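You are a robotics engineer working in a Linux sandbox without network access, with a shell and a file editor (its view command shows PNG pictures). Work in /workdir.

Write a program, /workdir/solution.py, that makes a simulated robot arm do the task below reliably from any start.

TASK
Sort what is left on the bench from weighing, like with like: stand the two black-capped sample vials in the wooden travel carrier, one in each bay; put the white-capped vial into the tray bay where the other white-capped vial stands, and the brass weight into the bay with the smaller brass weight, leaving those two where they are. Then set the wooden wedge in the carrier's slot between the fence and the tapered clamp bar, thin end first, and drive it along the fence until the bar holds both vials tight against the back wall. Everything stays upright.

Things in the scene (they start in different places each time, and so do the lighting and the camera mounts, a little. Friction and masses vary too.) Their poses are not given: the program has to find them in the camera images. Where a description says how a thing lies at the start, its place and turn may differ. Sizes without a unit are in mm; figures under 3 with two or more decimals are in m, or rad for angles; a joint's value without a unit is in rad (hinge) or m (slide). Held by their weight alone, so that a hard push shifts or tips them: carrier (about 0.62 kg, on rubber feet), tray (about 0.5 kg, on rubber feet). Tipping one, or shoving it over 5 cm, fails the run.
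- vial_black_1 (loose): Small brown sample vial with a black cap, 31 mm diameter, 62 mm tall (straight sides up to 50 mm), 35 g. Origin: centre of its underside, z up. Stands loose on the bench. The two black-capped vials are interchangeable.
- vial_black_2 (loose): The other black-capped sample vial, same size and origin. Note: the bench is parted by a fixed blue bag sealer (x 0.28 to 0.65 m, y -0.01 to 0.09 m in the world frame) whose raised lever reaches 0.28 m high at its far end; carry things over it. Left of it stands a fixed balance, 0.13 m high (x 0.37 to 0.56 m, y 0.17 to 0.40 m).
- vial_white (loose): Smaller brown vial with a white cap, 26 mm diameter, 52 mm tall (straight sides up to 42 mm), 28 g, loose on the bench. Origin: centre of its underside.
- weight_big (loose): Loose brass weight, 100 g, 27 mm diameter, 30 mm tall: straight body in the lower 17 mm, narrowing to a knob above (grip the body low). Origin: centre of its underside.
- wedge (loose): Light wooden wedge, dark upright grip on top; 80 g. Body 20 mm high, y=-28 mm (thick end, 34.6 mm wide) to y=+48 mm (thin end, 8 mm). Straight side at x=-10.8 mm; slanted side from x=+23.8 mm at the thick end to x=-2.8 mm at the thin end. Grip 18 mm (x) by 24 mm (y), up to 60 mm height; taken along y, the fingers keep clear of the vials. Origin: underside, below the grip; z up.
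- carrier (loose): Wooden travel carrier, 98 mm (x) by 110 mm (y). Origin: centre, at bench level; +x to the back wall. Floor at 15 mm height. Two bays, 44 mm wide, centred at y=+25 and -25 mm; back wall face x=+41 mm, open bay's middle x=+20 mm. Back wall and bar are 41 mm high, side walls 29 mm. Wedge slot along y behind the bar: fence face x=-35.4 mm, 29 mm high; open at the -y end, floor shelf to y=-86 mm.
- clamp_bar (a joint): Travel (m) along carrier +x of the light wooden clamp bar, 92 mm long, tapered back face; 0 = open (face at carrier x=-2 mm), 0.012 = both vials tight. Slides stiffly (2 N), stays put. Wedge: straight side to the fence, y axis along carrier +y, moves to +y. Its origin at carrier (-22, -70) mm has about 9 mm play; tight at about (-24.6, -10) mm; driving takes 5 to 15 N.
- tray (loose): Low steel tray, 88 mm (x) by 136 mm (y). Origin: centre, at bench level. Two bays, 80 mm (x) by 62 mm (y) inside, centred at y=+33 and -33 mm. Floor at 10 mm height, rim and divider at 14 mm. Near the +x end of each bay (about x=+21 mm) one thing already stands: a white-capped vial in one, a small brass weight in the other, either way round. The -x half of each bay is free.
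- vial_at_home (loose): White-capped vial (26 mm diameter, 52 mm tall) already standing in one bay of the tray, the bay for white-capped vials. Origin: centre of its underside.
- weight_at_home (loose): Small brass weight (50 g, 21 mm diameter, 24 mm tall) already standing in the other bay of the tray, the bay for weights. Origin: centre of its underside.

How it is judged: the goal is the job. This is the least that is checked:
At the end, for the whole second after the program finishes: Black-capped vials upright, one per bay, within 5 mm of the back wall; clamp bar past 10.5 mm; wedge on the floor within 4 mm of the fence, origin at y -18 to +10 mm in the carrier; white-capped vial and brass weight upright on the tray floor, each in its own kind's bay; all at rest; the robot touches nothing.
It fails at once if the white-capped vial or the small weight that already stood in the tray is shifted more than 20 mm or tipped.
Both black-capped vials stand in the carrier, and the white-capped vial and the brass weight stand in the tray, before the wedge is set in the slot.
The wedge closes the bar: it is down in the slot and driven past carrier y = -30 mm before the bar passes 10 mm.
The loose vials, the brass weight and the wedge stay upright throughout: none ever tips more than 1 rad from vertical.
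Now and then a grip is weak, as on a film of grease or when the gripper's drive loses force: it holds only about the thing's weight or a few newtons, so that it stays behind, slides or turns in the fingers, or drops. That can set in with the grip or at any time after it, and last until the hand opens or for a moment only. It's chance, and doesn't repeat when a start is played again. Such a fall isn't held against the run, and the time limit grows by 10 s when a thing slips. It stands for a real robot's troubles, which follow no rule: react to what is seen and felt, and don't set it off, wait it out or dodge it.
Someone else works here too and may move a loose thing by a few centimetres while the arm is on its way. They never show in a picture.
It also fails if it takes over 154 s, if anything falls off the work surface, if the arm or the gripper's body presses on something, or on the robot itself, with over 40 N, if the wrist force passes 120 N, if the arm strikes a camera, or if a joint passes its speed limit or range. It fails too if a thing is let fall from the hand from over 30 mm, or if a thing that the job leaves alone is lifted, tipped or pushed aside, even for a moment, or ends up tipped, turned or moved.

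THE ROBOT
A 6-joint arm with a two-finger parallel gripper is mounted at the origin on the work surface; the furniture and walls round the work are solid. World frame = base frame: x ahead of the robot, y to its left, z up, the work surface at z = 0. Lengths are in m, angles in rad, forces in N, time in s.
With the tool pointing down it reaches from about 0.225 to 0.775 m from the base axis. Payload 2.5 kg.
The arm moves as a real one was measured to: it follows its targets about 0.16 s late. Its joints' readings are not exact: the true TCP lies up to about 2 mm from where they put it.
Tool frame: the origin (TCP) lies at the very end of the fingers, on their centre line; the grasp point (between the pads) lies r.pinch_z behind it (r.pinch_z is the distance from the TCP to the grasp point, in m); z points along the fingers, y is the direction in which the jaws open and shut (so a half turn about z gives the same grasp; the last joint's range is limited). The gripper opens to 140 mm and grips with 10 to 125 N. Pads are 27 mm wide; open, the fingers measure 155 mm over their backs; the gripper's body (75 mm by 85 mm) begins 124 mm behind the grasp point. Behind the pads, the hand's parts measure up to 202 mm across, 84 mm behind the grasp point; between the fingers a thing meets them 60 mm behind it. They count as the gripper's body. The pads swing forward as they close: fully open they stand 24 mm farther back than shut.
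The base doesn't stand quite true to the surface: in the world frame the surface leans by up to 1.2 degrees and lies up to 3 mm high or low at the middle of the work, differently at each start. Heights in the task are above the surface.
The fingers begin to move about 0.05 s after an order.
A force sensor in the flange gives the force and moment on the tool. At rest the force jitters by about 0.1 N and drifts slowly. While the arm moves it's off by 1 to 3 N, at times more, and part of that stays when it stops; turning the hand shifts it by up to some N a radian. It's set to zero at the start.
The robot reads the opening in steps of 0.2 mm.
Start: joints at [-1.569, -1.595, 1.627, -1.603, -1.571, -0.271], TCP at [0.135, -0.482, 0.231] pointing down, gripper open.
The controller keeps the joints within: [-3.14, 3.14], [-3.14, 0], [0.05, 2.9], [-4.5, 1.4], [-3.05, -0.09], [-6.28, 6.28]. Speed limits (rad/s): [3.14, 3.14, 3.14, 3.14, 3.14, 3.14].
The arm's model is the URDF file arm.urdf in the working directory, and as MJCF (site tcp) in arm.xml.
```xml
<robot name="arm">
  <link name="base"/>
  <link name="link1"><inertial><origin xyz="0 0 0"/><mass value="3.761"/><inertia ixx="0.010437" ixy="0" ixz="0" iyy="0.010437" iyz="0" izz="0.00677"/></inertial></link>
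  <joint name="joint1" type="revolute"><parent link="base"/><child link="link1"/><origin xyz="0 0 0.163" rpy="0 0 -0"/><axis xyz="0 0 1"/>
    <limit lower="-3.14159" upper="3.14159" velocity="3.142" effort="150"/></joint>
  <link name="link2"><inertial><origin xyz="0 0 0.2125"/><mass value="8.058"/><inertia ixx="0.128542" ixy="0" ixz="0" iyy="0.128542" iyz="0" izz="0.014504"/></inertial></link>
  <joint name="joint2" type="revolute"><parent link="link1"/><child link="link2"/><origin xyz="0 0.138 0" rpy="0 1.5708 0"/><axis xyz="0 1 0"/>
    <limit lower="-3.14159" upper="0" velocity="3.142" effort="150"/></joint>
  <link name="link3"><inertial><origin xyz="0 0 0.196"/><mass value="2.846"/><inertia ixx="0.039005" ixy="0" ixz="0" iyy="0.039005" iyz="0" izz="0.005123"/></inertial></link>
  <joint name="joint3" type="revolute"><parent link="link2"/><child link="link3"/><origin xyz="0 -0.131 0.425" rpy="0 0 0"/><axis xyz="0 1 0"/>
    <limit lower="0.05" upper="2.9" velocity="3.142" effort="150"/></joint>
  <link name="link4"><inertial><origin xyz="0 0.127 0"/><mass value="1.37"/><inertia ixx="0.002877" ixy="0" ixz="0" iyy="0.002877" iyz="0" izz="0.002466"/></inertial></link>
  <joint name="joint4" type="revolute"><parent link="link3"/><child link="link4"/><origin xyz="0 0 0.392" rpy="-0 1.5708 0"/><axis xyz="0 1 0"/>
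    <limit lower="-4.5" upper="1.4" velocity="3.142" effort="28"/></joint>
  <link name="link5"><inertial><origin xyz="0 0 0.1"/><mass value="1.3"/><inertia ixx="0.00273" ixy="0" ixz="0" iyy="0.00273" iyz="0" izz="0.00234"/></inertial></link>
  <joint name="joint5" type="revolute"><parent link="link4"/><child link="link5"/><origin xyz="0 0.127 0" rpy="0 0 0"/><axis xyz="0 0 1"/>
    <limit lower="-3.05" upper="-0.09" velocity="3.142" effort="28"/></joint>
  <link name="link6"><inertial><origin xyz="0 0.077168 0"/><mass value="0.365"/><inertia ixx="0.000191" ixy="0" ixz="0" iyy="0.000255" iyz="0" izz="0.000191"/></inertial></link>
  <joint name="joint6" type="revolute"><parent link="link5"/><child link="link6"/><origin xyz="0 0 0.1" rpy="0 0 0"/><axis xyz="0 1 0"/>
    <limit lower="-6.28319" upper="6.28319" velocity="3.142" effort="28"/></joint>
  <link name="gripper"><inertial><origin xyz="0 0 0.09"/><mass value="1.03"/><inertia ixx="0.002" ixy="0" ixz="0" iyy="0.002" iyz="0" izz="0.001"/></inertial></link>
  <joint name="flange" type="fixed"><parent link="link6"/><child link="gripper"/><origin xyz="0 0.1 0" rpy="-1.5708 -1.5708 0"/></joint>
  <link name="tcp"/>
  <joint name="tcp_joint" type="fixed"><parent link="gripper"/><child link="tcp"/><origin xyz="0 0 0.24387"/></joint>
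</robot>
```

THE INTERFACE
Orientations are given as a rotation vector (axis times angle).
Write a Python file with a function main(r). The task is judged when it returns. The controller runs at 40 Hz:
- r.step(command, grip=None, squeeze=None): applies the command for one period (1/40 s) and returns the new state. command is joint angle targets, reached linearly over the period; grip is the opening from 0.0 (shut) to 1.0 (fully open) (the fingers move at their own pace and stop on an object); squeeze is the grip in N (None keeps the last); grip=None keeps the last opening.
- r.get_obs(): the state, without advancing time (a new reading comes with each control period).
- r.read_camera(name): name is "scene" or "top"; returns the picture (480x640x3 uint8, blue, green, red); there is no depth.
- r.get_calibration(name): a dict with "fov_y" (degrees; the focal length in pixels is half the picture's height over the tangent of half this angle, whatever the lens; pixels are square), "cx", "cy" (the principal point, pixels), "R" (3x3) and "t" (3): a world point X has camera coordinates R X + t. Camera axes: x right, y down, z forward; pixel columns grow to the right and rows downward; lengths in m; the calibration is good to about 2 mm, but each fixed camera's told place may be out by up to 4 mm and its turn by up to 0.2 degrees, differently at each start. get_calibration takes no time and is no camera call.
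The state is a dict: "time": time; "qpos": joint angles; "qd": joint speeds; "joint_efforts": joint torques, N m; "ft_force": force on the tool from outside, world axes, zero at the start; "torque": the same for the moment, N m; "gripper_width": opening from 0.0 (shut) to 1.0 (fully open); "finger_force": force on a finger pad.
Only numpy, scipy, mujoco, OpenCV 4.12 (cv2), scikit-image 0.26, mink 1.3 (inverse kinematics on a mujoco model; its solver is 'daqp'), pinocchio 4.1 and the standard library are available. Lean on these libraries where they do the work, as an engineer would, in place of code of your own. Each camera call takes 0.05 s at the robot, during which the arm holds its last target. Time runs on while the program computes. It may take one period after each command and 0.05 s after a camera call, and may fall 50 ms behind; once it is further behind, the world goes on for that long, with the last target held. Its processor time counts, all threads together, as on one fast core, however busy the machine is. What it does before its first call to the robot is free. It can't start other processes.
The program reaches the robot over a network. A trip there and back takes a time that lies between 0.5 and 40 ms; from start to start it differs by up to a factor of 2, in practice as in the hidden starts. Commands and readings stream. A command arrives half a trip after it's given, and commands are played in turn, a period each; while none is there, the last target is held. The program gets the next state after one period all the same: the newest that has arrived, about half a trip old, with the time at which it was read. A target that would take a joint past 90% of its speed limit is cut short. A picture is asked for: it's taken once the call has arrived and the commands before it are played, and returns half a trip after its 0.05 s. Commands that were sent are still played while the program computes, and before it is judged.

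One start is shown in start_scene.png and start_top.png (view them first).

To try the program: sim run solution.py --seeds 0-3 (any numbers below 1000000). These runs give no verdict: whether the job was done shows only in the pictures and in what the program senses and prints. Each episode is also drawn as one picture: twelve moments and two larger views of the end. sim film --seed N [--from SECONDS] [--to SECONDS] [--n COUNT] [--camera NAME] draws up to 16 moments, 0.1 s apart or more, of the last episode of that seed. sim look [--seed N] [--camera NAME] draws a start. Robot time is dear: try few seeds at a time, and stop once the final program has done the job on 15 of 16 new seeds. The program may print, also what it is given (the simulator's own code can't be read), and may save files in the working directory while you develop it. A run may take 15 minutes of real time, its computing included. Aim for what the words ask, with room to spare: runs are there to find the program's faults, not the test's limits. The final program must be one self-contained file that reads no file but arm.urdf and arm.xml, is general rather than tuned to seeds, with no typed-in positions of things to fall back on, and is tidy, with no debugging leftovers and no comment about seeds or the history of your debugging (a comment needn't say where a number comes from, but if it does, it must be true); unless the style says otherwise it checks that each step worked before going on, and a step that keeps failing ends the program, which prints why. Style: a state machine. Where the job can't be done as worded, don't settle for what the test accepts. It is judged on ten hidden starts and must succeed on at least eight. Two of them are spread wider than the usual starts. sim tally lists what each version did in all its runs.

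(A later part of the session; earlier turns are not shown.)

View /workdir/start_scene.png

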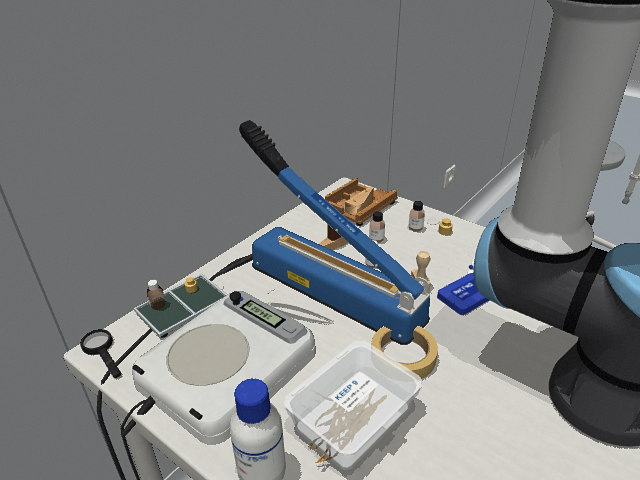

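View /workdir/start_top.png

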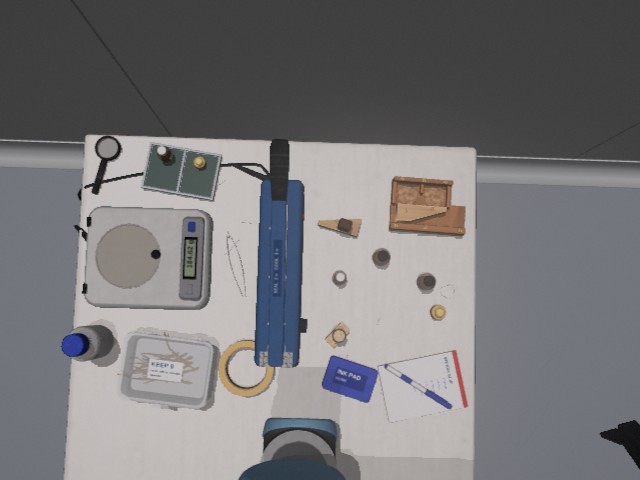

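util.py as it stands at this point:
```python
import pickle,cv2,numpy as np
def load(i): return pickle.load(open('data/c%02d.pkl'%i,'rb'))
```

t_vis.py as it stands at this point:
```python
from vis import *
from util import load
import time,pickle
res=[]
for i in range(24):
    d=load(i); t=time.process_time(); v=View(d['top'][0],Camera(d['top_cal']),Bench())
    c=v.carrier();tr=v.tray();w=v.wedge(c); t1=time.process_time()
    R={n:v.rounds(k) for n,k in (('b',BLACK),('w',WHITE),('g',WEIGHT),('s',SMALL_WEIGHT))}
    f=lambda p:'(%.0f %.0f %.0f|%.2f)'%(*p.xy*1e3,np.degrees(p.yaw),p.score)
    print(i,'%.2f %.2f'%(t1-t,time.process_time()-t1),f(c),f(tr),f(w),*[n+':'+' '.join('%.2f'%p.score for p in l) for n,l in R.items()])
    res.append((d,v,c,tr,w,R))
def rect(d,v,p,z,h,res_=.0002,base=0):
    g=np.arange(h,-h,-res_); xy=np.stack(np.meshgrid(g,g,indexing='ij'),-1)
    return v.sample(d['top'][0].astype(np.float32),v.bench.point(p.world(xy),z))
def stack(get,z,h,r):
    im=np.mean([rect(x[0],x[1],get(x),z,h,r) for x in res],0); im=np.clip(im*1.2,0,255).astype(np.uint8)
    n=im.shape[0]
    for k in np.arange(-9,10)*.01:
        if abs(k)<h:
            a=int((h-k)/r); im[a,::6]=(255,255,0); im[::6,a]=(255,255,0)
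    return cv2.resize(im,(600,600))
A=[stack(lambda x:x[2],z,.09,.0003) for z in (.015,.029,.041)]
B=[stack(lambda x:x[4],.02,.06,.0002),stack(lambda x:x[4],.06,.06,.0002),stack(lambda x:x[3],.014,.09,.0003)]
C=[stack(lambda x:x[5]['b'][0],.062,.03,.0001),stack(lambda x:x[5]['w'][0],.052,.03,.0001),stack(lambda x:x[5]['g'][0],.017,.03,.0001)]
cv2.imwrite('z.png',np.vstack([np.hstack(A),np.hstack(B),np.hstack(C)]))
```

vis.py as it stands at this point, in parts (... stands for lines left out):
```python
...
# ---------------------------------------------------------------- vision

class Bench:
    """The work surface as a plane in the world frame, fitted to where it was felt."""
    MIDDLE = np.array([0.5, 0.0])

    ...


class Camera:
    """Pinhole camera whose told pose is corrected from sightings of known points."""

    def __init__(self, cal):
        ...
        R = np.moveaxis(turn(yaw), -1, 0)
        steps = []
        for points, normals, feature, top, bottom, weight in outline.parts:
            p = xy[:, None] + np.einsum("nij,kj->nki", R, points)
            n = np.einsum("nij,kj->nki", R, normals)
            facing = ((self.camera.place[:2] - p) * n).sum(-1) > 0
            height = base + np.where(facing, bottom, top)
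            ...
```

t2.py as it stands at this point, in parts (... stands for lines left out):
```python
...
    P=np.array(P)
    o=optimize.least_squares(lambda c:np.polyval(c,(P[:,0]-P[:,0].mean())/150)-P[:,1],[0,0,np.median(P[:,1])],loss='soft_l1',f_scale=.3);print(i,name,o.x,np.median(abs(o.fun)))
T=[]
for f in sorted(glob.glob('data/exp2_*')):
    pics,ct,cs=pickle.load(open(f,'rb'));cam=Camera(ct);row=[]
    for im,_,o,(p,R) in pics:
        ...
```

```bash
cd /workdir; cat > solution.py <<'E'
"""Sort the weighing bench, then wedge the sample vials tight in their carrier.

A state machine (class Job) runs the work. It first feels the bench for its height and lean, and
corrects the top camera's pose from sightings of its own fingers. Then it repeats: look over the
bench, choose the next thing that is not where it belongs, fetch it, set it down. What is left to
do is always read from a fresh picture, so a step that went wrong is simply done again.
"""
from collections import Counter
from dataclasses import dataclass

import cv2
import mink
import mujoco
import numpy as np
from scipy import ndimage, optimize
from scipy.spatial.transform import Rotation

cv2.setNumThreads(1)

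MM = 1e-3
PERIOD = 1 / 40
FULL_OPENING = 140 * MM


class StepFailed(Exception):
    """A step did not work; the job looks again and retries."""


class GiveUp(Exception):
    """The job cannot go on."""


# ------------------------------------------------------------------ geometry

def turn(yaw):
    c, s = np.cos(yaw), np.sin(yaw)
    return np.array([[c, -s], [s, c]])


def wrap(angle, period=2 * np.pi):
    return (angle + period / 2) % period - period / 2


def polygon(*corners_mm):
    return np.array(corners_mm) * MM


def box(x0, x1, y0, y1):
    return polygon((x0, y0), (x1, y0), (x1, y1), (x0, y1))


def circle(radius, n=24):
    angles = np.arange(n) * 2 * np.pi / n
    return radius * np.c_[np.cos(angles), np.sin(angles)]


def distance(a, b):
    return np.linalg.norm(np.asarray(a) - b, axis=-1)


def box_distance(points, corners):
    """Distance of points from the bounding box of some corners; zero inside it."""
    beyond = np.maximum(corners.min(0) - points, points - corners.max(0))
    return np.linalg.norm(np.maximum(beyond, 0), axis=-1)


def along_edges(corners, spacing, closed=True):
    """Points along a polygon that runs anticlockwise, and the outward normals there."""
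    points, normals = [], []
    for a, b in zip(corners, np.roll(corners, -1, 0) if closed else corners[1:]):
        n = max(1, round(distance(a, b) / spacing))
        points += [a + (b - a) * (k + 0.5) / n for k in range(n)]
        normals += [np.array([b[1] - a[1], a[0] - b[0]]) / distance(a, b)] * n
    return np.array(points), np.array(normals)


def grid(step, low, high):
    """Points of a regular grid; rows run along x, columns along y."""
    axes = [np.arange(a, b + step / 2, step) for a, b in zip(low, high)]
    return np.stack(np.meshgrid(*axes, indexing="ij"), -1)


@dataclass
class Pose:
    """Where something stands on the bench, and how well the picture agrees."""
    xy: np.ndarray
    yaw: float = 0.0
    score: float = 0.0

    def world(self, local):
        return self.xy + np.asarray(local) @ turn(self.yaw).T

    def local(self, world):
        return (np.asarray(world) - self.xy) @ turn(self.yaw)


class Edge:
    """A run of a thing's edge, across which one image feature steps down outwards.

    It lies at the height `top`; where the side below looks like the top face, the edge that
    shows on the side facing the camera is the one at the height `bottom`.
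    """

    def __init__(self, corners, feature, top, bottom=None, closed=True):
        self.points, self.normals = along_edges(corners, 3 * MM, closed)
        self.feature, self.top = feature, top
        self.bottom = top if bottom is None else bottom


# ------------------------------------------------------------------ the things

@dataclass(eq=False)
class Kind:
    name: str
    plan: np.ndarray            # outline seen from above
    height: float
    width: float = 0.0          # between the pads
    straight: float = 0.0       # height up to which it has that width
    cap: float = 0.0            # radius of its cap or knob
    grip: float = 0.0           # height of the fingertips above its underside when held


BLACK = Kind("black-capped vial", circle(15.5 * MM), 62 * MM, 31 * MM, 50 * MM, 9.5 * MM, 31 * MM)
WHITE = Kind("white-capped vial", circle(13 * MM), 52 * MM, 26 * MM, 42 * MM, 8 * MM, 15 * MM)
WEIGHT = Kind("brass weight", circle(13.5 * MM), 30 * MM, 27 * MM, 17 * MM, 7 * MM, 5 * MM)
SMALL_WEIGHT = Kind("small weight", circle(10.5 * MM), 24 * MM, 21 * MM, 14 * MM)
WEDGE = Kind("wedge", polygon((-10.8, -28), (23.8, -28), (-2.8, 48), (-10.8, 48)),
             60 * MM, 24 * MM, 60 * MM, grip=30 * MM)
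CARRIER = Kind("carrier", polygon((-49, -86), (7, -86), (7, -55), (49, -55), (49, 55), (-49, 55)), 41 * MM)
TRAY = Kind("tray", box(-44, 44, -68, 68), 14 * MM)

FLOOR = {CARRIER: 15 * MM, TRAY: 10 * MM}
TRAY_BAYS = [box(-40, 40, 2, 64), box(-40, 40, -64, -2)]
TRAY_FREE_X, TRAY_BAY_Y = -17 * MM, 33 * MM
CARRIER_BAYS = polygon((20, 25), (20, -25))
VIAL_TIGHT_X = 41 * MM - BLACK.width / 2
WEDGE_ENTRY = np.array([-20.5, -72]) * MM
WEDGE_TIGHT = np.array([-24.6, -10]) * MM

CARRIER_EDGES = [
    Edge(polygon((49, -55), (49, 55)), "tint", 41 * MM, closed=False),
    Edge(polygon((41, 55), (0, 55)), "tint", 29 * MM, closed=False),
    Edge(polygon((10, -55), (41, -55)), "tint", 29 * MM, closed=False),
    Edge(polygon((-35, -86), (7, -86), (7, -62)), "tint", 15 * MM, closed=False),
    Edge(polygon((-35.4, 55), (-47.4, 55), (-47.4, -86), (-35.4, -86)), "tint", 29 * MM, closed=False)]
BAR_FACE_EDGES = [Edge(polygon((-2, -46), (-2, 46)), "light", 41 * MM, closed=False)]
TRAY_EDGES = [Edge(bay, "dark", 14 * MM) for bay in TRAY_BAYS]
WEDGE_GRIP_EDGES = [Edge(box(-9, 9, -12, 12), "dark", 60 * MM, 20 * MM)]
WEDGE_EDGES = [Edge(WEDGE.plan, "tint", 20 * MM)] + WEDGE_GRIP_EDGES

# Fixed furniture, and where the hand may be.
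SEALER, BALANCE = box(280, 650, -10, 90), box(370, 560, 170, 400)
SEALER_Y = 0.04
CLUTTER_HEIGHT = 80 * MM
HOVER = 0.11                    # the empty fingers clear everything loose
CROSSING_X = 0.39               # the sealer is crossed here, near the low end of its lever
CROSSING_Y = {False: -0.08, True: 0.19}
CROSSING_HEIGHT = 0.19          # clears the lever there, and the balance
OPEN_BENCH = (0.35, -0.28), (0.66, -0.08)
ABOVE_BALANCE = (0.39, 0.19), (0.50, 0.28)
FINE, COARSE = (grid(step, (0.26, -0.38), (0.75, 0.41)) for step in (2 * MM, 4 * MM))


def is_left(xy):
    return bool(xy[1] > SEALER_Y)


@dataclass(eq=False)
class Thing:
    kind: Kind
    pose: Pose
    within: "Thing" = None      # the carrier or tray it stands in

    @property
    def base(self):
        return FLOOR[self.within.kind] if self.within else 0.0

    @property
    def place(self):
        """Its position in the carrier or tray."""
        return self.within.pose.local(self.pose.xy)

    def rim(self, margin=0.0):
        points, normals = along_edges(self.kind.plan, 6 * MM)
        return self.pose.world(points + margin * normals)

    def covers(self, xy, margin=0.0):
        return box_distance(self.pose.local(xy), self.kind.plan) <= margin


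# ------------------------------------------------------------------ vision

class Bench:
    """The work surface as a plane in the world frame, fitted to where it was felt."""
    MIDDLE = np.array([0.5, 0.0])
    SPREAD = np.array([0.012, 0.012, 3 * MM])

    def __init__(self):
        self.touches = []
        self.plane = np.zeros(3)

    def z(self, xy):
        return (np.asarray(xy) - self.MIDDLE) @ self.plane[:2] + self.plane[2]

    def point(self, xy, height):
        return np.concatenate([xy, np.asarray(self.z(xy) + height)[..., None]], -1)

    def add_touch(self, point):
        self.touches.append(point)
        p, noise = np.array(self.touches), 0.2 * MM
        rows = np.vstack([np.c_[p[:, :2] - self.MIDDLE, np.ones(len(p))] / noise, np.diag(1 / self.SPREAD)])
        self.plane = np.linalg.lstsq(rows, np.r_[p[:, 2] / noise, 0, 0, 0], rcond=None)[0]


class Camera:
    """Pinhole camera whose told pose is corrected from sightings of known points."""
    SPREAD = np.r_[[2.5 * MM] * 3, [np.radians(0.12)] * 3]

    def __init__(self, calibration):
        self.focal = 240 / np.tan(np.radians(calibration["fov_y"]) / 2)
        self.centre = np.array([calibration["cx"], calibration["cy"]])
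        self.told_R = np.array(calibration["R"])
        self.told_place = -self.told_R.T @ np.array(calibration["t"])
        self.sightings = []
        self.correct(np.zeros(6))

    def correct(self, change):
        self.place = self.told_place + change[:3]
        self.R = self.told_R @ Rotation.from_rotvec(change[3:]).as_matrix()

    def project(self, points):
        p = (points - self.place) @ self.R.T
        return p[..., :2] / p[..., 2:] * self.focal + self.centre

    def add_sighting(self, point, pixel, direction):
        """A world point was seen at a pixel, which is only known along one image direction."""
        self.sightings.append((point, pixel, direction / np.linalg.norm(direction)))
        points, pixels, directions = map(np.array, zip(*self.sightings))

        def misfit(x):
            self.correct(x * self.SPREAD)
            return np.r_[((self.project(points) - pixels) * directions).sum(1) / 0.35, x]

        misfit(optimize.least_squares(misfit, np.zeros(6), loss="soft_l1", f_scale=1.5).x)

    def hidden(self, points, spheres):
        """Which points lie behind any of the spheres (x, y, z, radius)."""
        rays = np.asarray(points) - self.place
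        rays /= np.linalg.norm(rays, axis=-1, keepdims=True)
        centres = spheres[:, :3] - self.place
        return ((centres ** 2).sum(1) - (rays @ centres.T) ** 2 < spheres[:, 3] ** 2).any(-1)


class View:
    """One picture from above, as features that depend little on the lighting."""

    def __init__(self, image, camera, bench, arm_spheres):
        self.camera, self.bench, self.arm_spheres = camera, bench, arm_spheres
        image = image.astype(np.float32)
        spots = bench.point(grid(8 * MM, (0.15, -0.3), (0.68, 0.15)), 0.0)
        patch = self.sample(image, spots)[~camera.hidden(spots, arm_spheres)]
        low, high = np.percentile(patch.sum(1), [70, 90])
        white = np.median(patch[(patch.sum(1) >= low) & (patch.sum(1) <= high)], 0)
        b, g, r = cv2.split(image / white)
        light = (b + g + r) / 3
        yellow = (g - b) / (g + b + 0.1)
        self.features = {
            "light": light, "dark": -light, "log": np.log(light + 0.05), "tint": r - b,
            "warm": (r - b) / (r + b + 0.1), "yellow": yellow,
            "green": (g - r) / (g + r + 0.1) * (yellow > -0.04)}

    def sample(self, image, points):
        pixels = self.camera.project(points).astype(np.float32)
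        return cv2.remap(image, pixels, None, cv2.INTER_LINEAR, borderMode=cv2.BORDER_REPLICATE)

    def at(self, feature, pixels):
        return ndimage.map_coordinates(self.features[feature], [pixels[..., 1], pixels[..., 0]],
                                       order=1, mode="nearest")

    def plan(self, feature, height, cells):
        """A feature as it would lie on a plane at some height above the bench."""
        return self.sample(self.features[feature], self.bench.point(cells, height))

    def hides(self, thing):
        top = self.bench.point(thing.rim(), thing.base + thing.kind.height)
        return self.camera.hidden(top, self.arm_spheres).any()

    def agreement(self, edges, poses, base=0.0, reach=1.5 * MM):
        """How strongly the picture shows some edges, for each pose (x, y, yaw)."""
        R = np.moveaxis(turn(poses[:, 2]), -1, 0)
        steps = []
        for edge in edges:
            p = poses[:, None, :2] + np.einsum("nij,kj->nki", R, edge.points)
            n = np.einsum("nij,kj->nki", R, edge.normals)
            facing = ((self.camera.place[:2] - p) * n).sum(-1) > 0
            pairs = self.bench.point(np.stack([p - reach * n, p + reach * n]),
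                                     base + np.where(facing, edge.bottom, edge.top))
            inner, outer = self.at(edge.feature, self.camera.project(pairs))
            steps.append(inner - outer)
        return np.tanh(2 * np.concatenate(steps, 1)).mean(1)

    def fit(self, edges, pose, base=0.0, turns=True):
        """Move a rough pose, coarse to fine, until the edges sit on those in the picture."""
        size = max(np.abs(edge.points).max() for edge in edges)
        moves = np.array([(i, j, k / size) for i in (0, -1, 1) for j in (0, -1, 1)
                          for k in ((0, -1, 1) if turns else (0,))])
        x = np.r_[pose.xy, pose.yaw]
        for step, reach in np.array([(2, 3), (1, 2), (0.5, 1.5), (0.2, 1.5)]) * MM:
            for _ in range(5):
                best = np.argmax(self.agreement(edges, x + moves * step, base, reach))
                x = x + moves[best] * step
                if best == 0:
                    break
        return Pose(x[:2], x[2], pose.score)

    def slide(self, edges, frame, places, base=0.0):
        """The best of some places, given in the frame of a pose, for a set of edges."""
        xy = frame.world(places)
        scores = self.agreement(edges, np.c_[xy, np.full(len(xy), frame.yaw)], base)
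        return Pose(xy[np.argmax(scores)], frame.yaw, scores.max())

    @staticmethod
    def search(plan, shapes, yaws):
        """Where a coarse plan is most nearly 1 inside some polygons and 0 around them."""
        step = distance(COARSE[0, 0], COARSE[0, 1])
        half = int(np.linalg.norm(np.vstack(shapes), axis=1).max() / step) + 3
        best = Pose(np.zeros(2), 0.0, -1.0)
        for yaw in yaws:
            drawing = np.zeros((2 * half + 1,) * 2, np.uint8)
            for shape in shapes:
                cells = (shape @ turn(yaw).T / step + half)[:, ::-1]
                cv2.fillPoly(drawing, [np.round(cells * 16).astype(np.int32)], 255, cv2.LINE_AA, 4)
            drawing = drawing.astype(np.float32) / 255
            near = cv2.dilate(drawing, np.ones((5, 5))) > 0
            kernel = np.where(near, drawing - drawing[near].mean(), 0)
            match = cv2.filter2D(plan, -1, kernel / (kernel ** 2).sum(), borderType=cv2.BORDER_CONSTANT)
            cell = np.unravel_index(np.argmax(match), match.shape)
            if match[cell] > best.score:
                best = Pose(COARSE[cell], yaw, match[cell])
        return best

    def carrier(self):
        plan = np.clip(self.plan("warm", 25 * MM, COARSE) / 0.2, 0, 1)
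        rough = self.search(plan, [CARRIER.plan], np.radians(np.arange(-90, 91, 6)))
        return Thing(CARRIER, self.fit(CARRIER_EDGES, rough)) if rough.score > 0.65 else None

    def tray(self):
        plan = np.clip(self.plan("green", FLOOR[TRAY], COARSE) / 0.03, 0, 1)
        rough = self.search(plan, TRAY_BAYS, np.radians(np.arange(-84, 85, 6)))
        return Thing(TRAY, self.fit(TRAY_EDGES, rough)) if rough.score > 0.4 else None

    def wedge(self, carrier):
        plan = np.clip(self.plan("warm", 20 * MM, COARSE) / 0.15, 0, 1)
        plan[cv2.dilate(self.filled(carrier), np.ones((3, 3))) > 0] = 0
        rough = self.search(plan, [WEDGE.plan], np.radians(np.arange(-180, 180, 9)))
        if rough.score > 0.7:
            return Thing(WEDGE, self.fit(WEDGE_EDGES, rough))
        slot = grid(1 * MM, (-28 * MM, -85 * MM), (-14 * MM, 12 * MM)).reshape(-1, 2)
        rough = self.slide(WEDGE_GRIP_EDGES, carrier.pose, slot, FLOOR[CARRIER])
        if rough.score > 0.2:
            return Thing(WEDGE, self.fit(WEDGE_GRIP_EDGES, rough, FLOOR[CARRIER], turns=False), carrier)
        return None

    @staticmethod
    def filled(thing):
        """A coarse plan that is 1 where a thing lies."""
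        cells = (thing.pose.world(thing.kind.plan) - COARSE[0, 0]) / distance(COARSE[0, 0], COARSE[0, 1])
        return cv2.fillPoly(np.zeros(COARSE.shape[:2], np.uint8), [np.round(cells[:, ::-1]).astype(np.int32)], 1)

    def bar_travel(self, carrier):
        places = np.c_[np.arange(-1, 15, 0.2) * MM, np.zeros(80)]
        return carrier.pose.local(self.slide(BAR_FACE_EDGES, carrier.pose, places).xy)[0]

    @staticmethod
    def ring(plan, radius):
        """A fine plan's values at twelve points on a circle round each cell."""
        shifts = circle(radius / distance(FINE[0, 0], FINE[0, 1]), 12)
        return np.array([cv2.warpAffine(plan, np.array([[1, 0, -dy], [0, 1, -dx]]), plan.shape[::-1],
                                        borderMode=cv2.BORDER_REPLICATE) for dx, dy in shifts])

    @staticmethod
    def all_round(steps):
        """The weaker half of the steps round a ring: high only if the ring is complete."""
        return np.sort(steps, 0)[:6].mean(0)

    def vial_score(self, kind):
        """A colourless cap, darker or lighter than the brown glass all round it."""
        radius = kind.width / 2
        cap = self.ring(self.plan("log", kind.height, FINE), 0.6 * kind.cap)
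        glass = self.ring(self.plan("log", kind.straight, FINE), radius - (1.5 if kind is BLACK else 2.5) * MM)
        cap_warmth = cv2.blur(self.plan("warm", kind.height, FINE), (5, 5))
        brown = self.ring(self.plan("warm", kind.straight, FINE), radius - 2.5 * MM) - cap_warmth
        step = glass - cap if kind is BLACK else cap - glass
        return self.all_round(step) * np.clip(np.median(brown, 0) / 0.03, 0, 1) * (np.abs(cap_warmth) < 0.1)

    def weight_score(self, kind):
        """A yellow disc of the right size."""
        plan, radius = self.plan("yellow", kind.straight, FINE), kind.width / 2
        return self.all_round(self.ring(plan, radius - 3 * MM) - np.abs(self.ring(plan, radius + 4 * MM)))

    def rounds(self, kind, holders):
        """Upright vials or weights of one kind, the most convincing first."""
        if kind in (BLACK, WHITE):
            score, enough = self.vial_score(kind), 0.15
            edges = [Edge(circle(kind.cap), "dark", kind.height, kind.straight + 3 * MM) if kind is BLACK
                     else Edge(circle(kind.cap), "light", kind.height)]
        else:
            score, enough = self.weight_score(kind), 0.06
            edges = [Edge(kind.plan, "tint", kind.straight)]
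        peaks = (score > enough) & (score == cv2.dilate(score, np.ones((11, 11))))
        found = []
        for xy, value in zip(FINE[peaks], score[peaks]):
            if box_distance(xy, SEALER) > 0 and box_distance(xy, BALANCE) > 0:
                thing = Thing(kind, Pose(xy, 0.0, value), next((h for h in holders if h.covers(xy)), None))
                thing.pose = self.fit(edges, thing.pose, thing.base, turns=False)
                found.append(thing)
        return sorted(found, key=lambda thing: -thing.pose.score)

    def things(self, earlier):
        """All the things; those that the arm hides are taken over from an earlier list."""
        def merged(kind, seen, count=1):
            kept = [t for t in earlier if t.kind is kind and self.hides(t)]
            seen = [t for t in seen if t and not self.hides(t)]
            kept = [t for t in kept if all(distance(t.pose.xy, s.pose.xy) > 20 * MM for s in seen)]
            return (kept + seen)[:count]

        holders = merged(CARRIER, [self.carrier()]) + merged(TRAY, [self.tray()])
        if len(holders) < 2:
            raise StepFailed("the carrier or the tray is not to be seen")
        carrier, tray = holders
        small = merged(SMALL_WEIGHT, [t for t in self.rounds(SMALL_WEIGHT, holders)
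                                      if t.within is tray and t.place[0] > 0])
        weights = [t for t in self.rounds(WEIGHT, holders)
                   if all(distance(t.pose.xy, s.pose.xy) > 12 * MM for s in small)]
        return (holders + small + merged(WEIGHT, weights) + merged(WEDGE, [self.wedge(carrier)])
                + merged(BLACK, self.rounds(BLACK, holders), 2) + merged(WHITE, self.rounds(WHITE, holders), 2))

    def clutter(self, things):
        """Points on coloured things that are no part of the job."""
        coloured = (np.abs(self.plan("warm", 20 * MM, COARSE)) > 0.1).astype(np.uint8)
        points = COARSE[cv2.morphologyEx(coloured, cv2.MORPH_OPEN, np.ones((3, 3))) > 0]
        known = np.any([thing.covers(points, 12 * MM) for thing in things], 0)
        return points[~known & ~self.camera.hidden(self.bench.point(points, 0.0), self.arm_spheres)]

    def finger_line(self, tip, axis):
        """Sight the centre line of the shut fingers: (point, pixel, direction), or None."""
        line = self.camera.project(tip - np.outer(np.linspace(8, 20, 7) * MM, axis))
        along = (line[-1] - line[0]) / distance(line[-1], line[0])
        across = np.array([-along[1], along[0]])
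        offsets = np.arange(-18, 18.01, 0.1)
        pixels = line[:, None] + offsets[:, None] * across
        light = self.at("light", pixels).mean(0)
        darkest = np.argmin(np.where(np.abs(offsets) < 5, ndimage.uniform_filter1d(light, 50), np.inf))
        sides = []
        for way in (-1, 1):
            profile = light[darkest::way]
            start = np.argmax(profile > light[darkest] + 0.1)
            ground = profile[start:start + 18].max()
            sides.append(offsets[darkest] + way * 0.1 * np.argmax(profile > (light[darkest] + ground) / 2))
            if start == 0 or ground < light[darkest] + 0.17:
                return None
        middle = np.mean(sides)
        if not 6 < sides[1] - sides[0] < 19 or abs(middle) > 6:
            return None
        return tip - 14 * MM * axis, line[3] + middle * across, across


# ------------------------------------------------------------------ the arm

def hand_pose(point, yaw, tilt=(0.0, 0.0)):
    """Position, yaw (zero: the jaws move along y), and tilt from straight down about x and y."""
    return np.r_[point, yaw, tilt]


class Arm:
    """Smooth straight-line moves of the hand, and what the robot feels on the way."""
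    SPEED, ACCELERATION, TURN_RATE = 0.6, 1.8, 2.0

    def __init__(self, robot):
        self.configuration = mink.Configuration(mujoco.MjModel.from_xml_path("arm.xml"))
        self.task = mink.FrameTask("tcp", "site", position_cost=1.0, orientation_cost=0.3)
        self.robot = robot
        self.state = robot.get_obs()
        self.joints = np.array(self.state["qpos"])
        point, R = self.measured()
        self.target = hand_pose(point, np.arctan2(R[1, 0], R[0, 0]))
        self.opening, self.squeeze = FULL_OPENING, 20.0
        self.watch = None       # called after every period; may raise StepFailed

    @property
    def width(self):
        return self.state["gripper_width"] * FULL_OPENING

    @property
    def force(self):
        return np.array(self.state["ft_force"])

    def measured(self):
        self.configuration.update(np.array(self.state["qpos"]))
        frame = self.configuration.get_transform_frame_to_world("tcp", "site")
        return frame.translation().copy(), frame.rotation().as_matrix()

    def solve(self, pose, rounds=2):
        R = Rotation.from_rotvec([*pose[4:], 0]) * Rotation.from_euler("xz", [np.pi, pose[3]])
        self.task.set_target(mink.SE3.from_rotation_and_translation(mink.SO3.from_matrix(R.as_matrix()), pose[:3]))
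        for _ in range(rounds):
            step = mink.solve_ik(self.configuration, [self.task], 1.0, "daqp", damping=1e-6)
            self.configuration.integrate_inplace(step, 1.0)
        return self.configuration.q.copy()

    def spheres(self, pose=None):
        """Spheres (x, y, z, radius) that enclose the arm as it is, or as it would be at a pose."""
        self.configuration.update(np.array(self.state["qpos"]))
        if pose is not None:
            for share in (0.25, 0.5, 0.75, 1.0):
                self.solve(self.target + share * (pose - self.target))
        data, half = self.configuration.data, self.opening / 2

        def on(frame, *offset):
            return frame.xpos + frame.xmat.reshape(3, 3) @ offset

        link, tcp = data.body, data.site("tcp")
        rods = [(on(link("link2"), 0, 0, 0), on(link("link2"), 0, 0, 0.425), 0.065),
                (on(link("link3"), 0, 0, 0), on(link("link4"), 0, 0, 0), 0.05),
                (on(link("link4"), 0, -0.03, 0), on(link("link5"), 0, 0, 0), 0.048),
                (on(link("link5"), 0, 0, -0.035), on(link("link6"), 0, 0, 0), 0.048),
                (on(link("link6"), 0, -0.04, 0), on(tcp, 0, 0, -0.16), 0.048)]
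        for side in (-1, 1):
            knuckle = on(tcp, 0, side * (0.02 + 0.85 * half), -0.075)
            rods += [(on(tcp, 0, side * 0.05, -0.14), knuckle, 0.024),
                     (knuckle, on(tcp, 0, side * (half + 0.004), -0.008), 0.017)]
        return np.vstack([np.linspace(np.r_[a, r], np.r_[b, r], int(2 * distance(a, b) / r) + 2) for a, b, r in rods])

    def step(self, pose):
        self.configuration.update(self.joints)
        self.joints, self.target = self.solve(pose), pose
        self.state = self.robot.step(self.joints, grip=self.opening / FULL_OPENING, squeeze=self.squeeze)
        if self.watch:
            self.watch()

    def hold(self, seconds):
        """Stand still; gives the mean force over the last part of the wait."""
        forces = []
        for _ in range(round(seconds / PERIOD)):
            self.step(self.target)
            forces.append(self.force)
        return np.mean(forces[-5:], 0)

    def path(self, *poses, pace=1.0):
        """Minimum-jerk moves through some poses, overlapped so that the corners are rounded."""
        legs = np.diff([self.target, *poses], axis=0)
        lengths = np.linalg.norm(legs[:, :3], axis=1)
        turns = np.abs(legs[:, 3]) + np.linalg.norm(legs[:, 4:], axis=1)
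        times = np.max([1.875 * lengths / self.SPEED, np.sqrt(5.77 * lengths / self.ACCELERATION),
                        1.875 * turns / self.TURN_RATE, np.sqrt(0.7 * turns)], 0) / pace + PERIOD
        starts = np.r_[0, np.cumsum(times[:-1] - 0.4 * np.minimum(times[:-1], times[1:]))]
        clock = np.arange(PERIOD, starts[-1] + times[-1] + PERIOD, PERIOD)
        s = np.clip((clock[:, None] - starts) / times, 0, 1)
        return self.target + (10 * s ** 3 - 15 * s ** 4 + 6 * s ** 5) @ legs

    def move(self, *poses, pace=1.0):
        for pose in self.path(*poses, pace=pace):
            self.step(pose)

    def at_height(self, z):
        return np.r_[self.target[:2], z, self.target[3:]]

    def lower_unhindered(self, z):
        """Go straight down where nothing should be in the way; back off if something is."""
        rest = self.force
        for pose in [*self.path(self.at_height(z), pace=0.6)] + [self.at_height(z)] * 8:
            self.step(pose)
            if self.force[2] - rest[2] > 6:
                self.step(self.at_height(self.measured()[0][2]))
                self.move(self.at_height(self.target[2] + 10 * MM))
                raise StepFailed("the hand met something on its way down")

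    def feel_down(self, lowest, speed=12 * MM):
        """Creep down until something pushes back; gives the height of contact, or None."""
        rest = self.hold(0.15)
        for z in [*np.arange(self.target[2], lowest, -speed * PERIOD)] + [lowest] * 10:
            self.step(self.at_height(z))
            if self.force[2] - rest[2] > 3:
                contact = self.measured()[0][2]
                self.step(self.at_height(contact + 1 * MM))
                self.step(self.at_height(contact + 0.5 * MM))
                self.step(self.at_height(contact))
                return contact
            rest += 0.03 * (self.force - rest)
        return None

    def set_jaws(self, opening):
        """Open or shut the jaws and wait until they have stopped."""
        self.opening = opening
        widths = []
        while len(widths) < 8 or (np.ptp(widths[-5:]) > 0.3 * MM and len(widths) < 60):
            self.step(self.target)
            widths.append(self.width)

    def nearest_yaw(self, yaw):
        """The yaw that gives the same grasp with the least turning, within the wrist's range."""
        wanted = np.clip(self.target[3], -2.2, 0.6)
        return wanted + wrap(yaw - wanted, np.pi)


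# ------------------------------------------------------------------ the job

@dataclass
class Errand:
    """A thing to be moved to a place in the carrier or the tray."""
    thing: Thing
    holder: Kind
    place: np.ndarray
    hand_yaw: float             # of the hand in the holder's frame, when setting down


class Job:
    """The state machine: every state is a method that returns the next state."""
    MAX_TRIES = 4
    JAW_PLAY = 13 * MM          # on each side of a thing, before it is gripped
    PEEK_TILT = (0.4, 0.0)

    def __init__(self, robot):
        self.arm = Arm(robot)
        self.robot = robot
        self.camera, self.bench = Camera(robot.get_calibration("top")), Bench()
        self.things, self.clutter, self.view = [], None, None
        self.errand, self.released = None, None
        self.tries, self.failures = Counter(), Counter()

    def run(self):
        state = self.take_stock
        try:
            while state:
                try:
                    state = state()
                except StepFailed as failure:
                    self.say(f"{state.__name__}: {failure}")
                    self.failures[state.__name__] += 1
                    if self.failures[state.__name__] > self.MAX_TRIES:
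                        raise GiveUp(f"{state.__name__} keeps failing: {failure}")
                    state = self.back_off
        except GiveUp as reason:
            self.say(f"giving up: {reason}")

    def say(self, text):
        print(f"{self.arm.state['time']:6.1f} s  {text}")

    # -------------------------------------------------------------- helpers

    def all(self, kind):
        return [thing for thing in self.things if thing.kind is kind]

    def one(self, kind):
        if not self.all(kind):
            raise StepFailed(f"the {kind.name} is not to be seen standing anywhere")
        return self.all(kind)[0]

    def pose(self, xy, height, yaw, tilt=(0.0, 0.0)):
        return hand_pose(self.bench.point(np.asarray(xy), height), yaw, tilt)

    def snapshot(self):
        self.view = View(self.robot.read_camera("top"), self.camera, self.bench, self.arm.spheres())

    def look(self):
        self.arm.hold(0.2)
        self.snapshot()
        self.things = self.view.things(self.things)

    def travel(self, goal, hanging=0.0):
        """Rise clear and go to a pose, by way of the low end of the sealer if it lies between."""
        here = self.arm.target
        route = [self.arm.at_height(max(here[2], self.bench.z(here[:2]) + HOVER + hanging))]
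        if is_left(here) != is_left(goal):
            route += [self.pose((CROSSING_X, CROSSING_Y[is_left(end)]), CROSSING_HEIGHT + hanging, end[3])
                      for end in (here, goal)]
            if is_left(here):
                route[0][2] = route[1][2]
        self.arm.move(*route, goal)

    def lookout(self, candidates, thing, hanging=None):
        """The first of some hand poses from which the camera sees a thing clear of the arm."""
        rim = thing.rim(8 * MM)
        points = np.vstack([self.bench.point(rim, h) for h in (0.0, thing.base + thing.kind.height)])
        for pose in candidates:
            spheres = self.arm.spheres(pose)
            if hanging:
                spheres = np.vstack([spheres, [*pose[:2], pose[2] - hanging / 2, 50 * MM]])
            if not self.camera.hidden(points, spheres).any():
                return pose
        raise StepFailed(f"the arm hides the {thing.kind.name} from every lookout")

    def obstacles(self, above=0.0, but=None):
        """Points on the rims of everything that reaches above some height."""
        rims = [t.rim() for t in self.things if t is not but and t.base + t.kind.height > above]
        return np.vstack(rims + [self.clutter])

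    def free_spots(self, clearance):
        spots = grid(10 * MM, *OPEN_BENCH).reshape(-1, 2)
        room = distance(spots[:, None], self.obstacles()).min(1)
        room[np.any([thing.covers(spots) for thing in self.things], 0)] = 0
        return spots[room >= min(clearance, 0.8 * room.max())]

    def grasp_yaw(self, thing):
        """The hand's yaw that leaves the open fingers the most room, turning no more than needed."""
        if thing.kind is WEDGE:
            return self.arm.nearest_yaw(thing.pose.yaw)
        yaws = np.array([self.arm.nearest_yaw(yaw) for yaw in np.arange(0, np.pi, np.pi / 24)])
        reach = (thing.kind.width / 2 + self.JAW_PLAY) / MM + 16
        points = self.obstacles(thing.base + thing.kind.grip - 3 * MM, but=thing)
        room = np.array([box_distance(Pose(thing.pose.xy, yaw).local(points), box(-14, 14, -reach, reach)).min()
                         for yaw in yaws])
        final = self.one(self.errand.holder).pose.yaw + self.errand.hand_yaw
        return yaws[np.argmax(np.minimum(room, 25 * MM) - 4 * MM * np.abs(wrap(yaws - final, np.pi)))]

    def sight_fingers(self, xy, tilt):
        self.travel(self.pose(xy, HOVER, self.arm.nearest_yaw(np.pi / 2), tilt))
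        self.arm.hold(0.35)
        self.snapshot()
        tip, R = self.arm.measured()
        sighting = self.view.finger_line(tip, R[:, 2])
        if sighting:
            self.camera.add_sighting(*sighting)

    def sight_released_vial(self):
        """A vial stands where the jaws let go of it, which checks the camera at that spot."""
        (kind, xy), self.released = self.released, None
        for thing in self.all(kind):
            if kind in (BLACK, WHITE) and distance(thing.pose.xy, xy) < 5 * MM:
                height = thing.base + kind.height
                pixel = self.camera.project(self.bench.point(thing.pose.xy, height))
                for direction in np.eye(2):
                    self.camera.add_sighting(self.bench.point(xy, height), pixel, direction)

    def watch_grip(self):
        if self.arm.width < 8 * MM:
            raise StepFailed(f"the {self.errand.thing.kind.name} slipped out of the fingers")

    def grip_is_sound(self):
        return (abs(self.arm.width - self.errand.thing.kind.width) < 2.5 * MM
                and self.arm.state["finger_force"] > 0.4 * self.arm.squeeze)

    def let_go(self, play):
        self.arm.watch = None
        self.arm.set_jaws(max(self.arm.width, self.errand.thing.kind.width) + 2 * play)

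    def next_errand(self):
        """The next thing that is not where it belongs, or None."""
        carrier, tray = self.one(CARRIER), self.one(TRAY)
        weight_side = np.sign(self.one(SMALL_WEIGHT).place[1])
        vials, whites = self.all(BLACK), self.all(WHITE)
        if len(vials) < 2 or len(whites) < 2:
            raise StepFailed("a vial is not to be seen standing anywhere")
        errands = []
        white = min(whites, key=lambda t: t.place[0] if t.within is tray else -np.inf)
        for thing, side in (white, -weight_side), (self.one(WEIGHT), weight_side):
            bay = TRAY_BAYS[0 if side > 0 else 1]
            inside = tray.pose.local(thing.rim(-1.5 * MM))
            if box_distance(inside, bay).max() > 0:
                errands.append(Errand(thing, TRAY, np.array([TRAY_FREE_X, side * TRAY_BAY_Y]), 0.0))
        bays = list(CARRIER_BAYS)
        for vial in vials[:]:
            offsets = distance(bays, carrier.pose.local(vial.pose.xy))
            if offsets.min() < 11 * MM:
                bays.pop(int(np.argmin(offsets)))
                vials.remove(vial)
        errands += [Errand(vial, CARRIER, bays[0], np.pi / 2) for vial in vials]
        if errands:
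            # The tallest first, the roomiest of those first: that clears the way for the rest.
            return max(errands, key=lambda e: (
                e.thing.kind.height, distance(self.obstacles(but=e.thing), e.thing.pose.xy).min()))
        wedge = self.one(WEDGE)
        if wedge.within is carrier and self.is_clamped(carrier, wedge):
            return None
        return Errand(wedge, CARRIER, WEDGE_ENTRY, 0.0)

    def is_clamped(self, carrier, wedge):
        travel = self.view.bar_travel(carrier)
        gap = max(VIAL_TIGHT_X - vial.place[0] for vial in self.all(BLACK))
        self.say(f"bar at {travel / MM:.1f} mm, vials within {gap / MM:.1f} mm of the back wall, "
                 f"wedge at {np.round(wedge.place / MM, 1)} mm")
        return travel > 10.8 * MM and gap < 2.5 * MM and wedge.place[1] > WEDGE_TIGHT[1] - 3.5 * MM

    # -------------------------------------------------------------- states

    def take_stock(self):
        self.look()
        self.clutter = self.view.clutter(self.things)
        return self.survey

    def survey(self):
        """Feel the bench at one more free spot, and show the camera the fingers above it."""
        self.arm.opening = 0.0
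        spots = self.free_spots(45 * MM)
        felt = np.array([point[:2] for point in self.bench.touches])
        if len(felt) == 0:
            merit = -distance(spots, self.arm.target[:2])
        elif len(felt) == 1:
            merit = distance(spots, felt[0])
        else:
            merit = np.abs((spots - felt[0]) @ turn(np.pi / 2) @ (felt[1] - felt[0]))
        spot = spots[np.argmax(merit)]
        self.sight_fingers(spot, (0.55, 0.0))
        self.things = self.view.things(self.things)
        if distance(self.obstacles(), spot).min() < 25 * MM:
            raise StepFailed("something now stands where the bench was to be felt")
        yaw = self.arm.target[3]
        self.arm.move(self.pose(spot, 85 * MM, yaw))
        doubt = (12, 8, 7)[len(felt)] * MM
        self.arm.lower_unhindered(self.bench.z(spot) + doubt)
        contact = self.arm.feel_down(self.bench.z(spot) - doubt)
        if contact is None:
            raise StepFailed("the bench was not felt")
        self.bench.add_touch(np.r_[spot, contact])
        self.sight_fingers(spot, (0.0, -0.7))
        return self.survey if len(self.bench.touches) < 3 else self.overview

    def overview(self):
        """With the arm out of the way, see what is left to do."""
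        self.travel(self.pose((0.38, -0.34), 0.15, self.arm.target[3], self.PEEK_TILT))
        self.things = []
        self.look()
        if self.released:
            self.sight_released_vial()
        self.errand = self.next_errand()
        if self.errand is None:
            self.say("done: everything is sorted and the vials are clamped")
            return None
        kind = self.errand.thing.kind
        self.tries[kind] += 1
        if self.tries[kind] > self.MAX_TRIES + 1:
            raise GiveUp(f"the {kind.name} is still not where it belongs")
        self.say(f"fetching the {kind.name}")
        return self.approach

    def approach(self):
        """Come close, with the hand leaning out of the camera's way, and look once more."""
        thing = self.errand.thing
        self.arm.opening = thing.kind.width + 2 * self.JAW_PLAY
        yaw = self.grasp_yaw(thing)
        if is_left(thing.pose.xy):
            candidates = [self.pose((CROSSING_X, CROSSING_Y[True]), CROSSING_HEIGHT, yaw)]
        else:
            candidates = (self.pose(thing.pose.xy - (0, aside), HOVER, yaw, self.PEEK_TILT)
                          for aside in np.arange(0.02, 0.25, 0.015))
        self.travel(self.lookout(candidates, thing))
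        self.look()
        seen = min(self.all(thing.kind), key=lambda t: distance(t.pose.xy, thing.pose.xy), default=thing)
        if seen is thing or distance(seen.pose.xy, thing.pose.xy) > 60 * MM:
            raise StepFailed(f"the {thing.kind.name} is no longer where it was")
        self.errand.thing = seen
        return self.grasp

    def grasp(self):
        thing = self.errand.thing
        xy, kind = thing.pose.xy, thing.kind
        if thing.within:
            self.arm.opening = kind.width + 14 * MM
        yaw = self.grasp_yaw(thing)
        above = self.pose(xy, thing.base + 80 * MM, yaw)
        self.arm.move(np.r_[above[:2], max(self.arm.target[2], above[2]), above[3:]], above)
        self.arm.squeeze = 50.0 if kind is WEDGE else 25.0
        self.arm.lower_unhindered(self.bench.z(xy) + thing.base + kind.grip)
        self.arm.set_jaws(0.0)
        if not self.grip_is_sound():
            self.let_go(self.JAW_PLAY)
            raise StepFailed(f"no sound grip on the {kind.name}")
        return self.drive if kind is WEDGE and thing.within else self.lift

    def lift(self):
        """Raise the thing a little, and make sure that it has come along."""
        kind, start = self.errand.thing.kind, self.arm.target
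        self.arm.watch = self.watch_grip
        for pose in [*self.arm.path(self.arm.at_height(start[2] + 34 * MM), pace=0.5)] + [None] * 6:
            self.arm.step(self.arm.target if pose is None else pose)
            if not self.grip_is_sound():
                self.let_go(self.JAW_PLAY) if False else None
                self.arm.feel_down(start[2], speed=25 * MM)
                self.let_go(self.JAW_PLAY)
                raise StepFailed(f"the {kind.name} is slipping")
        return self.carry

    def carry(self):
        """Take the thing to where the camera can see its carrier or tray, and look once more."""
        thing, holder = self.errand.thing, self.one(self.errand.holder)
        hanging = thing.kind.grip
        if thing.kind is WEDGE:
            yaw = self.arm.target[3] + wrap(holder.pose.yaw - thing.pose.yaw)
        else:
            yaw = self.arm.nearest_yaw(holder.pose.yaw + self.errand.hand_yaw)
        left = is_left(holder.pose.xy)
        spots = grid(30 * MM, *(ABOVE_BALANCE if left else OPEN_BENCH)).reshape(-1, 2)
        start = (CROSSING_X, CROSSING_Y[left]) if left != is_left(self.arm.target) else self.arm.target[:2]
        spots = spots[distance(spots, holder.pose.xy) > 0.11]
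        spots = spots[np.argsort(distance(spots, start) + 1.5 * distance(spots, holder.pose.xy))]
        height = (CROSSING_HEIGHT if left else HOVER) + hanging
        self.travel(self.lookout((self.pose(xy, height, yaw) for xy in spots), holder, hanging), hanging)
        self.look()
        return self.set_down

    def set_down(self):
        kind, holder = self.errand.thing.kind, self.one(self.errand.holder)
        xy = holder.pose.world(self.errand.place)
        yaw = self.arm.target[3] + wrap(holder.pose.yaw + self.errand.hand_yaw - self.arm.target[3], np.pi)
        floor = self.bench.z(xy) + FLOOR[holder.kind] + kind.grip
        above = hand_pose([*xy, floor + HOVER - FLOOR[holder.kind]], yaw)
        self.arm.move(np.r_[xy, self.arm.target[2], yaw, 0, 0], above)
        # It may have slid down in the fingers, as far as its straight side or its whole height allows.
        sag = (kind.straight if self.grip_is_sound() else kind.height) - kind.grip
        self.arm.lower_unhindered(floor + sag + 2 * MM)
        contact = self.arm.feel_down(floor - 2.5 * MM, speed=15 * MM)
        self.say(f"contact {None if contact is None else round((contact - floor) / MM, 1)}")
        if kind is WEDGE:
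            return self.drive
        self.released = (kind, xy) if self.grip_is_sound() else None
        self.let_go(5 * MM)
        return self.overview

    def drive(self):
        """Slide the wedge along the fence, yielding sideways and downwards, until it is tight."""
        arm, carrier = self.arm, self.one(CARRIER).pose
        arm.move(arm.at_height(arm.target[2] + 1 * MM))
        rest = arm.hold(0.35)
        arm.move(arm.at_height(arm.target[2] - 1 * MM))
        place, z = carrier.local(arm.target[:2]), arm.target[2]
        felt, across = np.zeros(3), place[0]
        while place[1] < WEDGE_TIGHT[1] + 4 * MM and felt[1] > -15:
            force = arm.force - rest
            felt += 0.4 * (np.r_[force[:2] @ turn(carrier.yaw), force[2]] - felt)
            slant = np.clip(WEDGE_TIGHT[0] - across, -4 * MM * PERIOD, 4 * MM * PERIOD)
            across += slant
            before = carrier.world(place)
            place[0] += slant + np.clip(0.25 * MM * (felt[0] - 0.5), -2 * MM, 2 * MM) * PERIOD
            place[1] += (18 if place[1] < WEDGE_TIGHT[1] - 7 * MM else 6) * MM * PERIOD
            xy = carrier.world(place)
            z += self.bench.z(xy) - self.bench.z(before) + np.clip(0.1 * MM * (felt[2] - 3), -1 * MM, 2 * MM) * PERIOD
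            arm.step(np.r_[xy, z, arm.target[3:]])
            DRIVE.append(np.r_[arm.state['time'], place / MM, z / MM, carrier.local(arm.measured()[0][:2]) / MM, felt, arm.width / MM])
        arm.hold(0.2)
        self.say(f"wedge driven with {-felt[1]:.0f} N")
        self.let_go(6 * MM)
        return self.overview

    def back_off(self):
        """After a failure: put down whatever is still held, then start again from a fresh look."""
        arm = self.arm
        arm.watch = None
        if arm.opening == 0 and arm.width > 8 * MM:
            arm.feel_down(self.bench.z(arm.target[:2]) + self.errand.thing.kind.grip - 2 * MM, speed=25 * MM)
            self.let_go(6 * MM)
        if self.clutter is None:
            return self.take_stock
        return self.survey if len(self.bench.touches) < 3 else self.overview


DRIVE = []


def main(r):
    Job(r).run()
E
cat > t_vis.py <<'E'
from solution import *
from util import load
import time,glob
far=np.array([[5.,5,0,.01]])
for i in range(len(glob.glob('data/c??.pkl'))):
    d=load(i); t=time.process_time(); v=View(d['top'][0],Camera(d['top_cal']),Bench(),far)
    T=v.things([]); t=time.process_time()-t
    c=T[0]; b=v.fit([Edge(polygon((-2,-46),(-2,46),(-35,46),(-35,20),(-9,-46)),'light',.041)],c.pose)
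    slot = grid(1 * MM, (-28 * MM, -85 * MM), (-14 * MM, 12 * MM)).reshape(-1, 2)
    print(i,'%.2f'%t,len(T),'tray %.2f'%T[1].pose.score,'bar %.1f'%(v.bar_travel(c)*1e3),np.round(c.pose.local(b.xy)*1e3,1),'%.1f'%np.degrees(b.yaw-c.pose.yaw),'slot %.2f'%v.slide(WEDGE_GRIP_EDGES,c.pose,slot,.015).score,
      *[k.name[:2]+':'+' '.join('%.2f'%p.pose.score+('@%d,%d'%tuple(p.pose.xy*1e3) if j>=2 else '') for j,p in enumerate(v.rounds(k,T[:2]))) for k in (BLACK,WHITE,WEIGHT,SMALL_WEIGHT)])
import pickle
for f in sorted(glob.glob('data/exp2_*')):
    pics,ct,cs=pickle.load(open(f,'rb'));cam=Camera(ct)
    for im,_,o,(p,R) in pics:
        s=View(im,cam,Bench(),far).finger_line(p,R[:,2])
        print(None if s is None else np.round(s[1]-cam.project(s[0]),2),end=' ')
    print()
E
python3 t_vis.py
```

```text
0 0.48 9 tray 0.79 bar 1.6 [ 2.2 -0.8] -0.9 slot 0.30 bl:0.64 0.55 0.34@591,383 0.30@639,371 0.23@577,404 0.16@668,178 wh:0.72 0.47 0.20@681,-74 br:0.18 0.11 sm:0.16 0.11
1 0.45 9 tray 0.82 bar -0.2 [ 0.7 -0.3] -1.0 slot 0.30 bl:0.72 0.61 0.31@584,388 0.29@632,375 0.26@621,376 0.19@625,-259 0.17@630,116 0.15@629,-196 wh:0.67 0.27 0.24@674,228 0.19@673,200 br:0.18 0.12 sm:0.16 0.10
2 0.43 9 tray 0.82 bar 1.0 [ 1.6 -1.6] -1.0 slot 0.17 bl:0.66 0.60 0.36@644,138 0.32@636,367 0.25@590,381 0.21@663,248 0.21@576,404 0.19@655,200 wh:0.63 0.58 0.24@680,-206 0.20@619,-298 br:0.18 0.11 sm:0.16 0.10
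3 0.43 9 tray 0.81 bar -0.2 [ 0.2 -0. ] -0.9 slot 0.31 bl:0.54 0.45 0.43@449,-72 0.32@584,379 0.27@584,379 0.16@626,-239 wh:0.58 0.57 br:0.17 0.11 sm:0.16 0.06
4 0.43 9 tray 0.74 bar 1.4 [ 2.3 -0.5] -0.9 slot 0.24 bl:0.65 0.62 wh:0.48 0.38 0.18@624,138 br:0.20 0.12 sm:0.17 0.10 0.07@264,55
5 0.44 9 tray 0.78 bar 0.6 [ 1.7 -0.9] -0.9 slot 0.22 bl:0.67 0.66 0.16@649,166 wh:0.50 0.33 br:0.21 0.11 sm:0.17 0.10 0.06@309,97
6 0.41 9 tray 0.79 bar -0.2 [ 0.5 -0.8] -0.9 slot 0.22 bl:0.42 0.35 wh:0.37 0.31 br:0.16 0.10 sm:0.15 0.08 0.06@263,56
7 0.40 9 tray 0.81 bar 0.2 [ 0.7 -0.1] -1.0 slot 0.29 bl:0.52 0.44 0.37@587,386 0.37@574,404 0.25@587,386 0.22@629,374 0.22@651,-200 0.16@544,417 0.15@640,-132 wh:0.62 0.59 0.48@628,136 0.25@681,216 0.21@681,200 br:0.19 0.11 sm:0.17 0.07
8 0.44 9 tray 0.73 bar 0.2 [ 1.2 -0.3] -0.6 slot 0.21 bl:0.68 0.45 wh:0.54 0.43 0.16@678,-151 br:0.19 0.11 sm:0.16 0.09
9 0.43 9 tray 0.82 bar 0.2 [ 1.2 -0. ] -0.9 slot 0.30 bl:0.65 0.65 wh:0.47 0.35 0.29@679,290 0.24@680,272 br:0.19 0.10 sm:0.15 0.09
10 0.44 9 tray 0.82 bar 1.0 [ 2.4 -1.2] -1.5 slot 0.28 bl:0.56 0.46 0.19@346,-48 0.18@635,367 0.18@588,386 wh:0.43 0.29 br:0.16 0.10 sm:0.15 0.08
11 0.40 9 tray 0.80 bar 0.6 [ 1.3 -0.6] -0.9 slot 0.19 bl:0.75 0.73 0.36@624,362 0.34@573,373 0.27@637,220 0.23@607,367 wh:0.71 0.52 0.24@671,-58 br:0.19 0.11 sm:0.15 0.10
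12 0.41 9 tray 0.82 bar 0.6 [ 1.7 -0.1] -1.0 slot 0.28 bl:0.70 0.60 0.47@632,367 0.34@586,385 0.20@571,403 0.17@562,-251 wh:0.61 0.45 0.32@624,153 0.25@677,221 0.23@675,231 br:0.17 0.10 sm:0.16 0.07
13 0.40 9 tray 0.81 bar 1.6 [ 2.4 -0.6] -0.9 slot 0.16 bl:0.37 0.35 wh:0.61 0.29 0.19@679,303 0.18@623,197 br:0.15 0.09 sm:0.14 0.07
14 0.42 9 tray 0.84 bar 0.4 [0.8 0.7] -0.2 slot 0.34 bl:0.61 0.56 0.34@581,387 0.34@628,369 0.22@622,-145 0.15@629,119 wh:0.67 0.33 0.19@670,262 0.17@673,286 br:0.17 0.11 sm:0.16 0.07
15 0.41 9 tray 0.78 bar 0.8 [ 2.5 -1.6] -1.6 slot 0.16 bl:0.37 0.33 wh:0.44 0.22 br:0.16 0.09 sm:0.15
16 0.44 9 tray 0.84 bar 0.8 [1.8 0.3] -1.0 slot 0.15 bl:0.59 0.56 0.28@630,362 0.22@582,380 wh:0.74 0.46 0.15@675,160 br:0.20 0.09 sm:0.17 0.08
17 0.42 9 tray 0.77 bar -0.6 [ 0.2 -0.9] -1.1 slot 0.33 bl:0.43 0.35 0.30@440,-269 0.26@583,386 0.26@569,404 wh:0.53 0.35 br:0.15 0.09 sm:0.14 0.09
18 0.42 9 tray 0.81 bar -1.0 [ 0.3 -0.7] -1.0 slot 0.25 bl:0.63 0.45 0.42@585,387 0.39@633,369 0.15@631,128 wh:0.88 0.56 0.17@679,187 br:0.18 0.12 sm:0.15 0.08
19 0.40 9 tray 0.82 bar 1.2 [ 1.9 -0.3] -1.2 slot 0.20 bl:0.59 0.55 0.33@345,-49 0.21@644,-140 0.16@586,389 wh:0.58 0.45 0.23@624,139 0.17@682,203 0.17@679,224 br:0.17 0.12 sm:0.17 0.08
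20 0.42 9 tray 0.81 bar 0.8 [0.8 1.2] 0.4 slot 0.19 bl:0.32 0.30 0.30@631,368 0.29@634,-185 0.25@428,-219 0.21@533,-240 0.21@625,369 0.18@276,241 0.18@626,-142 0.16@600,307 wh:0.66 0.32 br:0.11 0.08 sm:0.17
21 0.42 9 tray 0.81 bar 0.8 [2. 0.] -1.2 slot 0.16 bl:0.71 0.43 0.20@589,388 0.16@669,290 wh:0.64 0.32 br:0.14 0.08 sm:0.14 0.09
22 0.45 9 tray 0.79 bar 0.6 [1.2 0.2] -1.0 slot 0.14 bl:0.56 0.44 0.16@625,-258 wh:0.71 0.35 0.24@675,215 0.16@676,186 0.15@677,234 br:0.19 0.11 sm:0.17 0.09 0.06@263,57
23 0.41 9 tray 0.80 bar 0.6 [ 1.1 -0.5] -0.9 slot 0.20 bl:0.69 0.67 0.49@635,362 0.30@583,374 0.29@596,373 0.27@660,288 0.20@654,219 0.17@645,339 0.16@634,112 0.16@603,290 wh:0.67 0.48 0.18@680,-183 br:0.18 0.12 sm:0.15 0.08
[-0.04 -0.75] [-0.14 -0.74] [-0.18 -0.62] [-0.17 -0.47] [-0.09 -0.44] [-0.04 -0.65] None None None 
[0.01 0.2 ] [0.01 0.05] [0.01 0.05] [0.03 0.1 ] [0.03 0.15] [0.02 0.4 ] None None None
```

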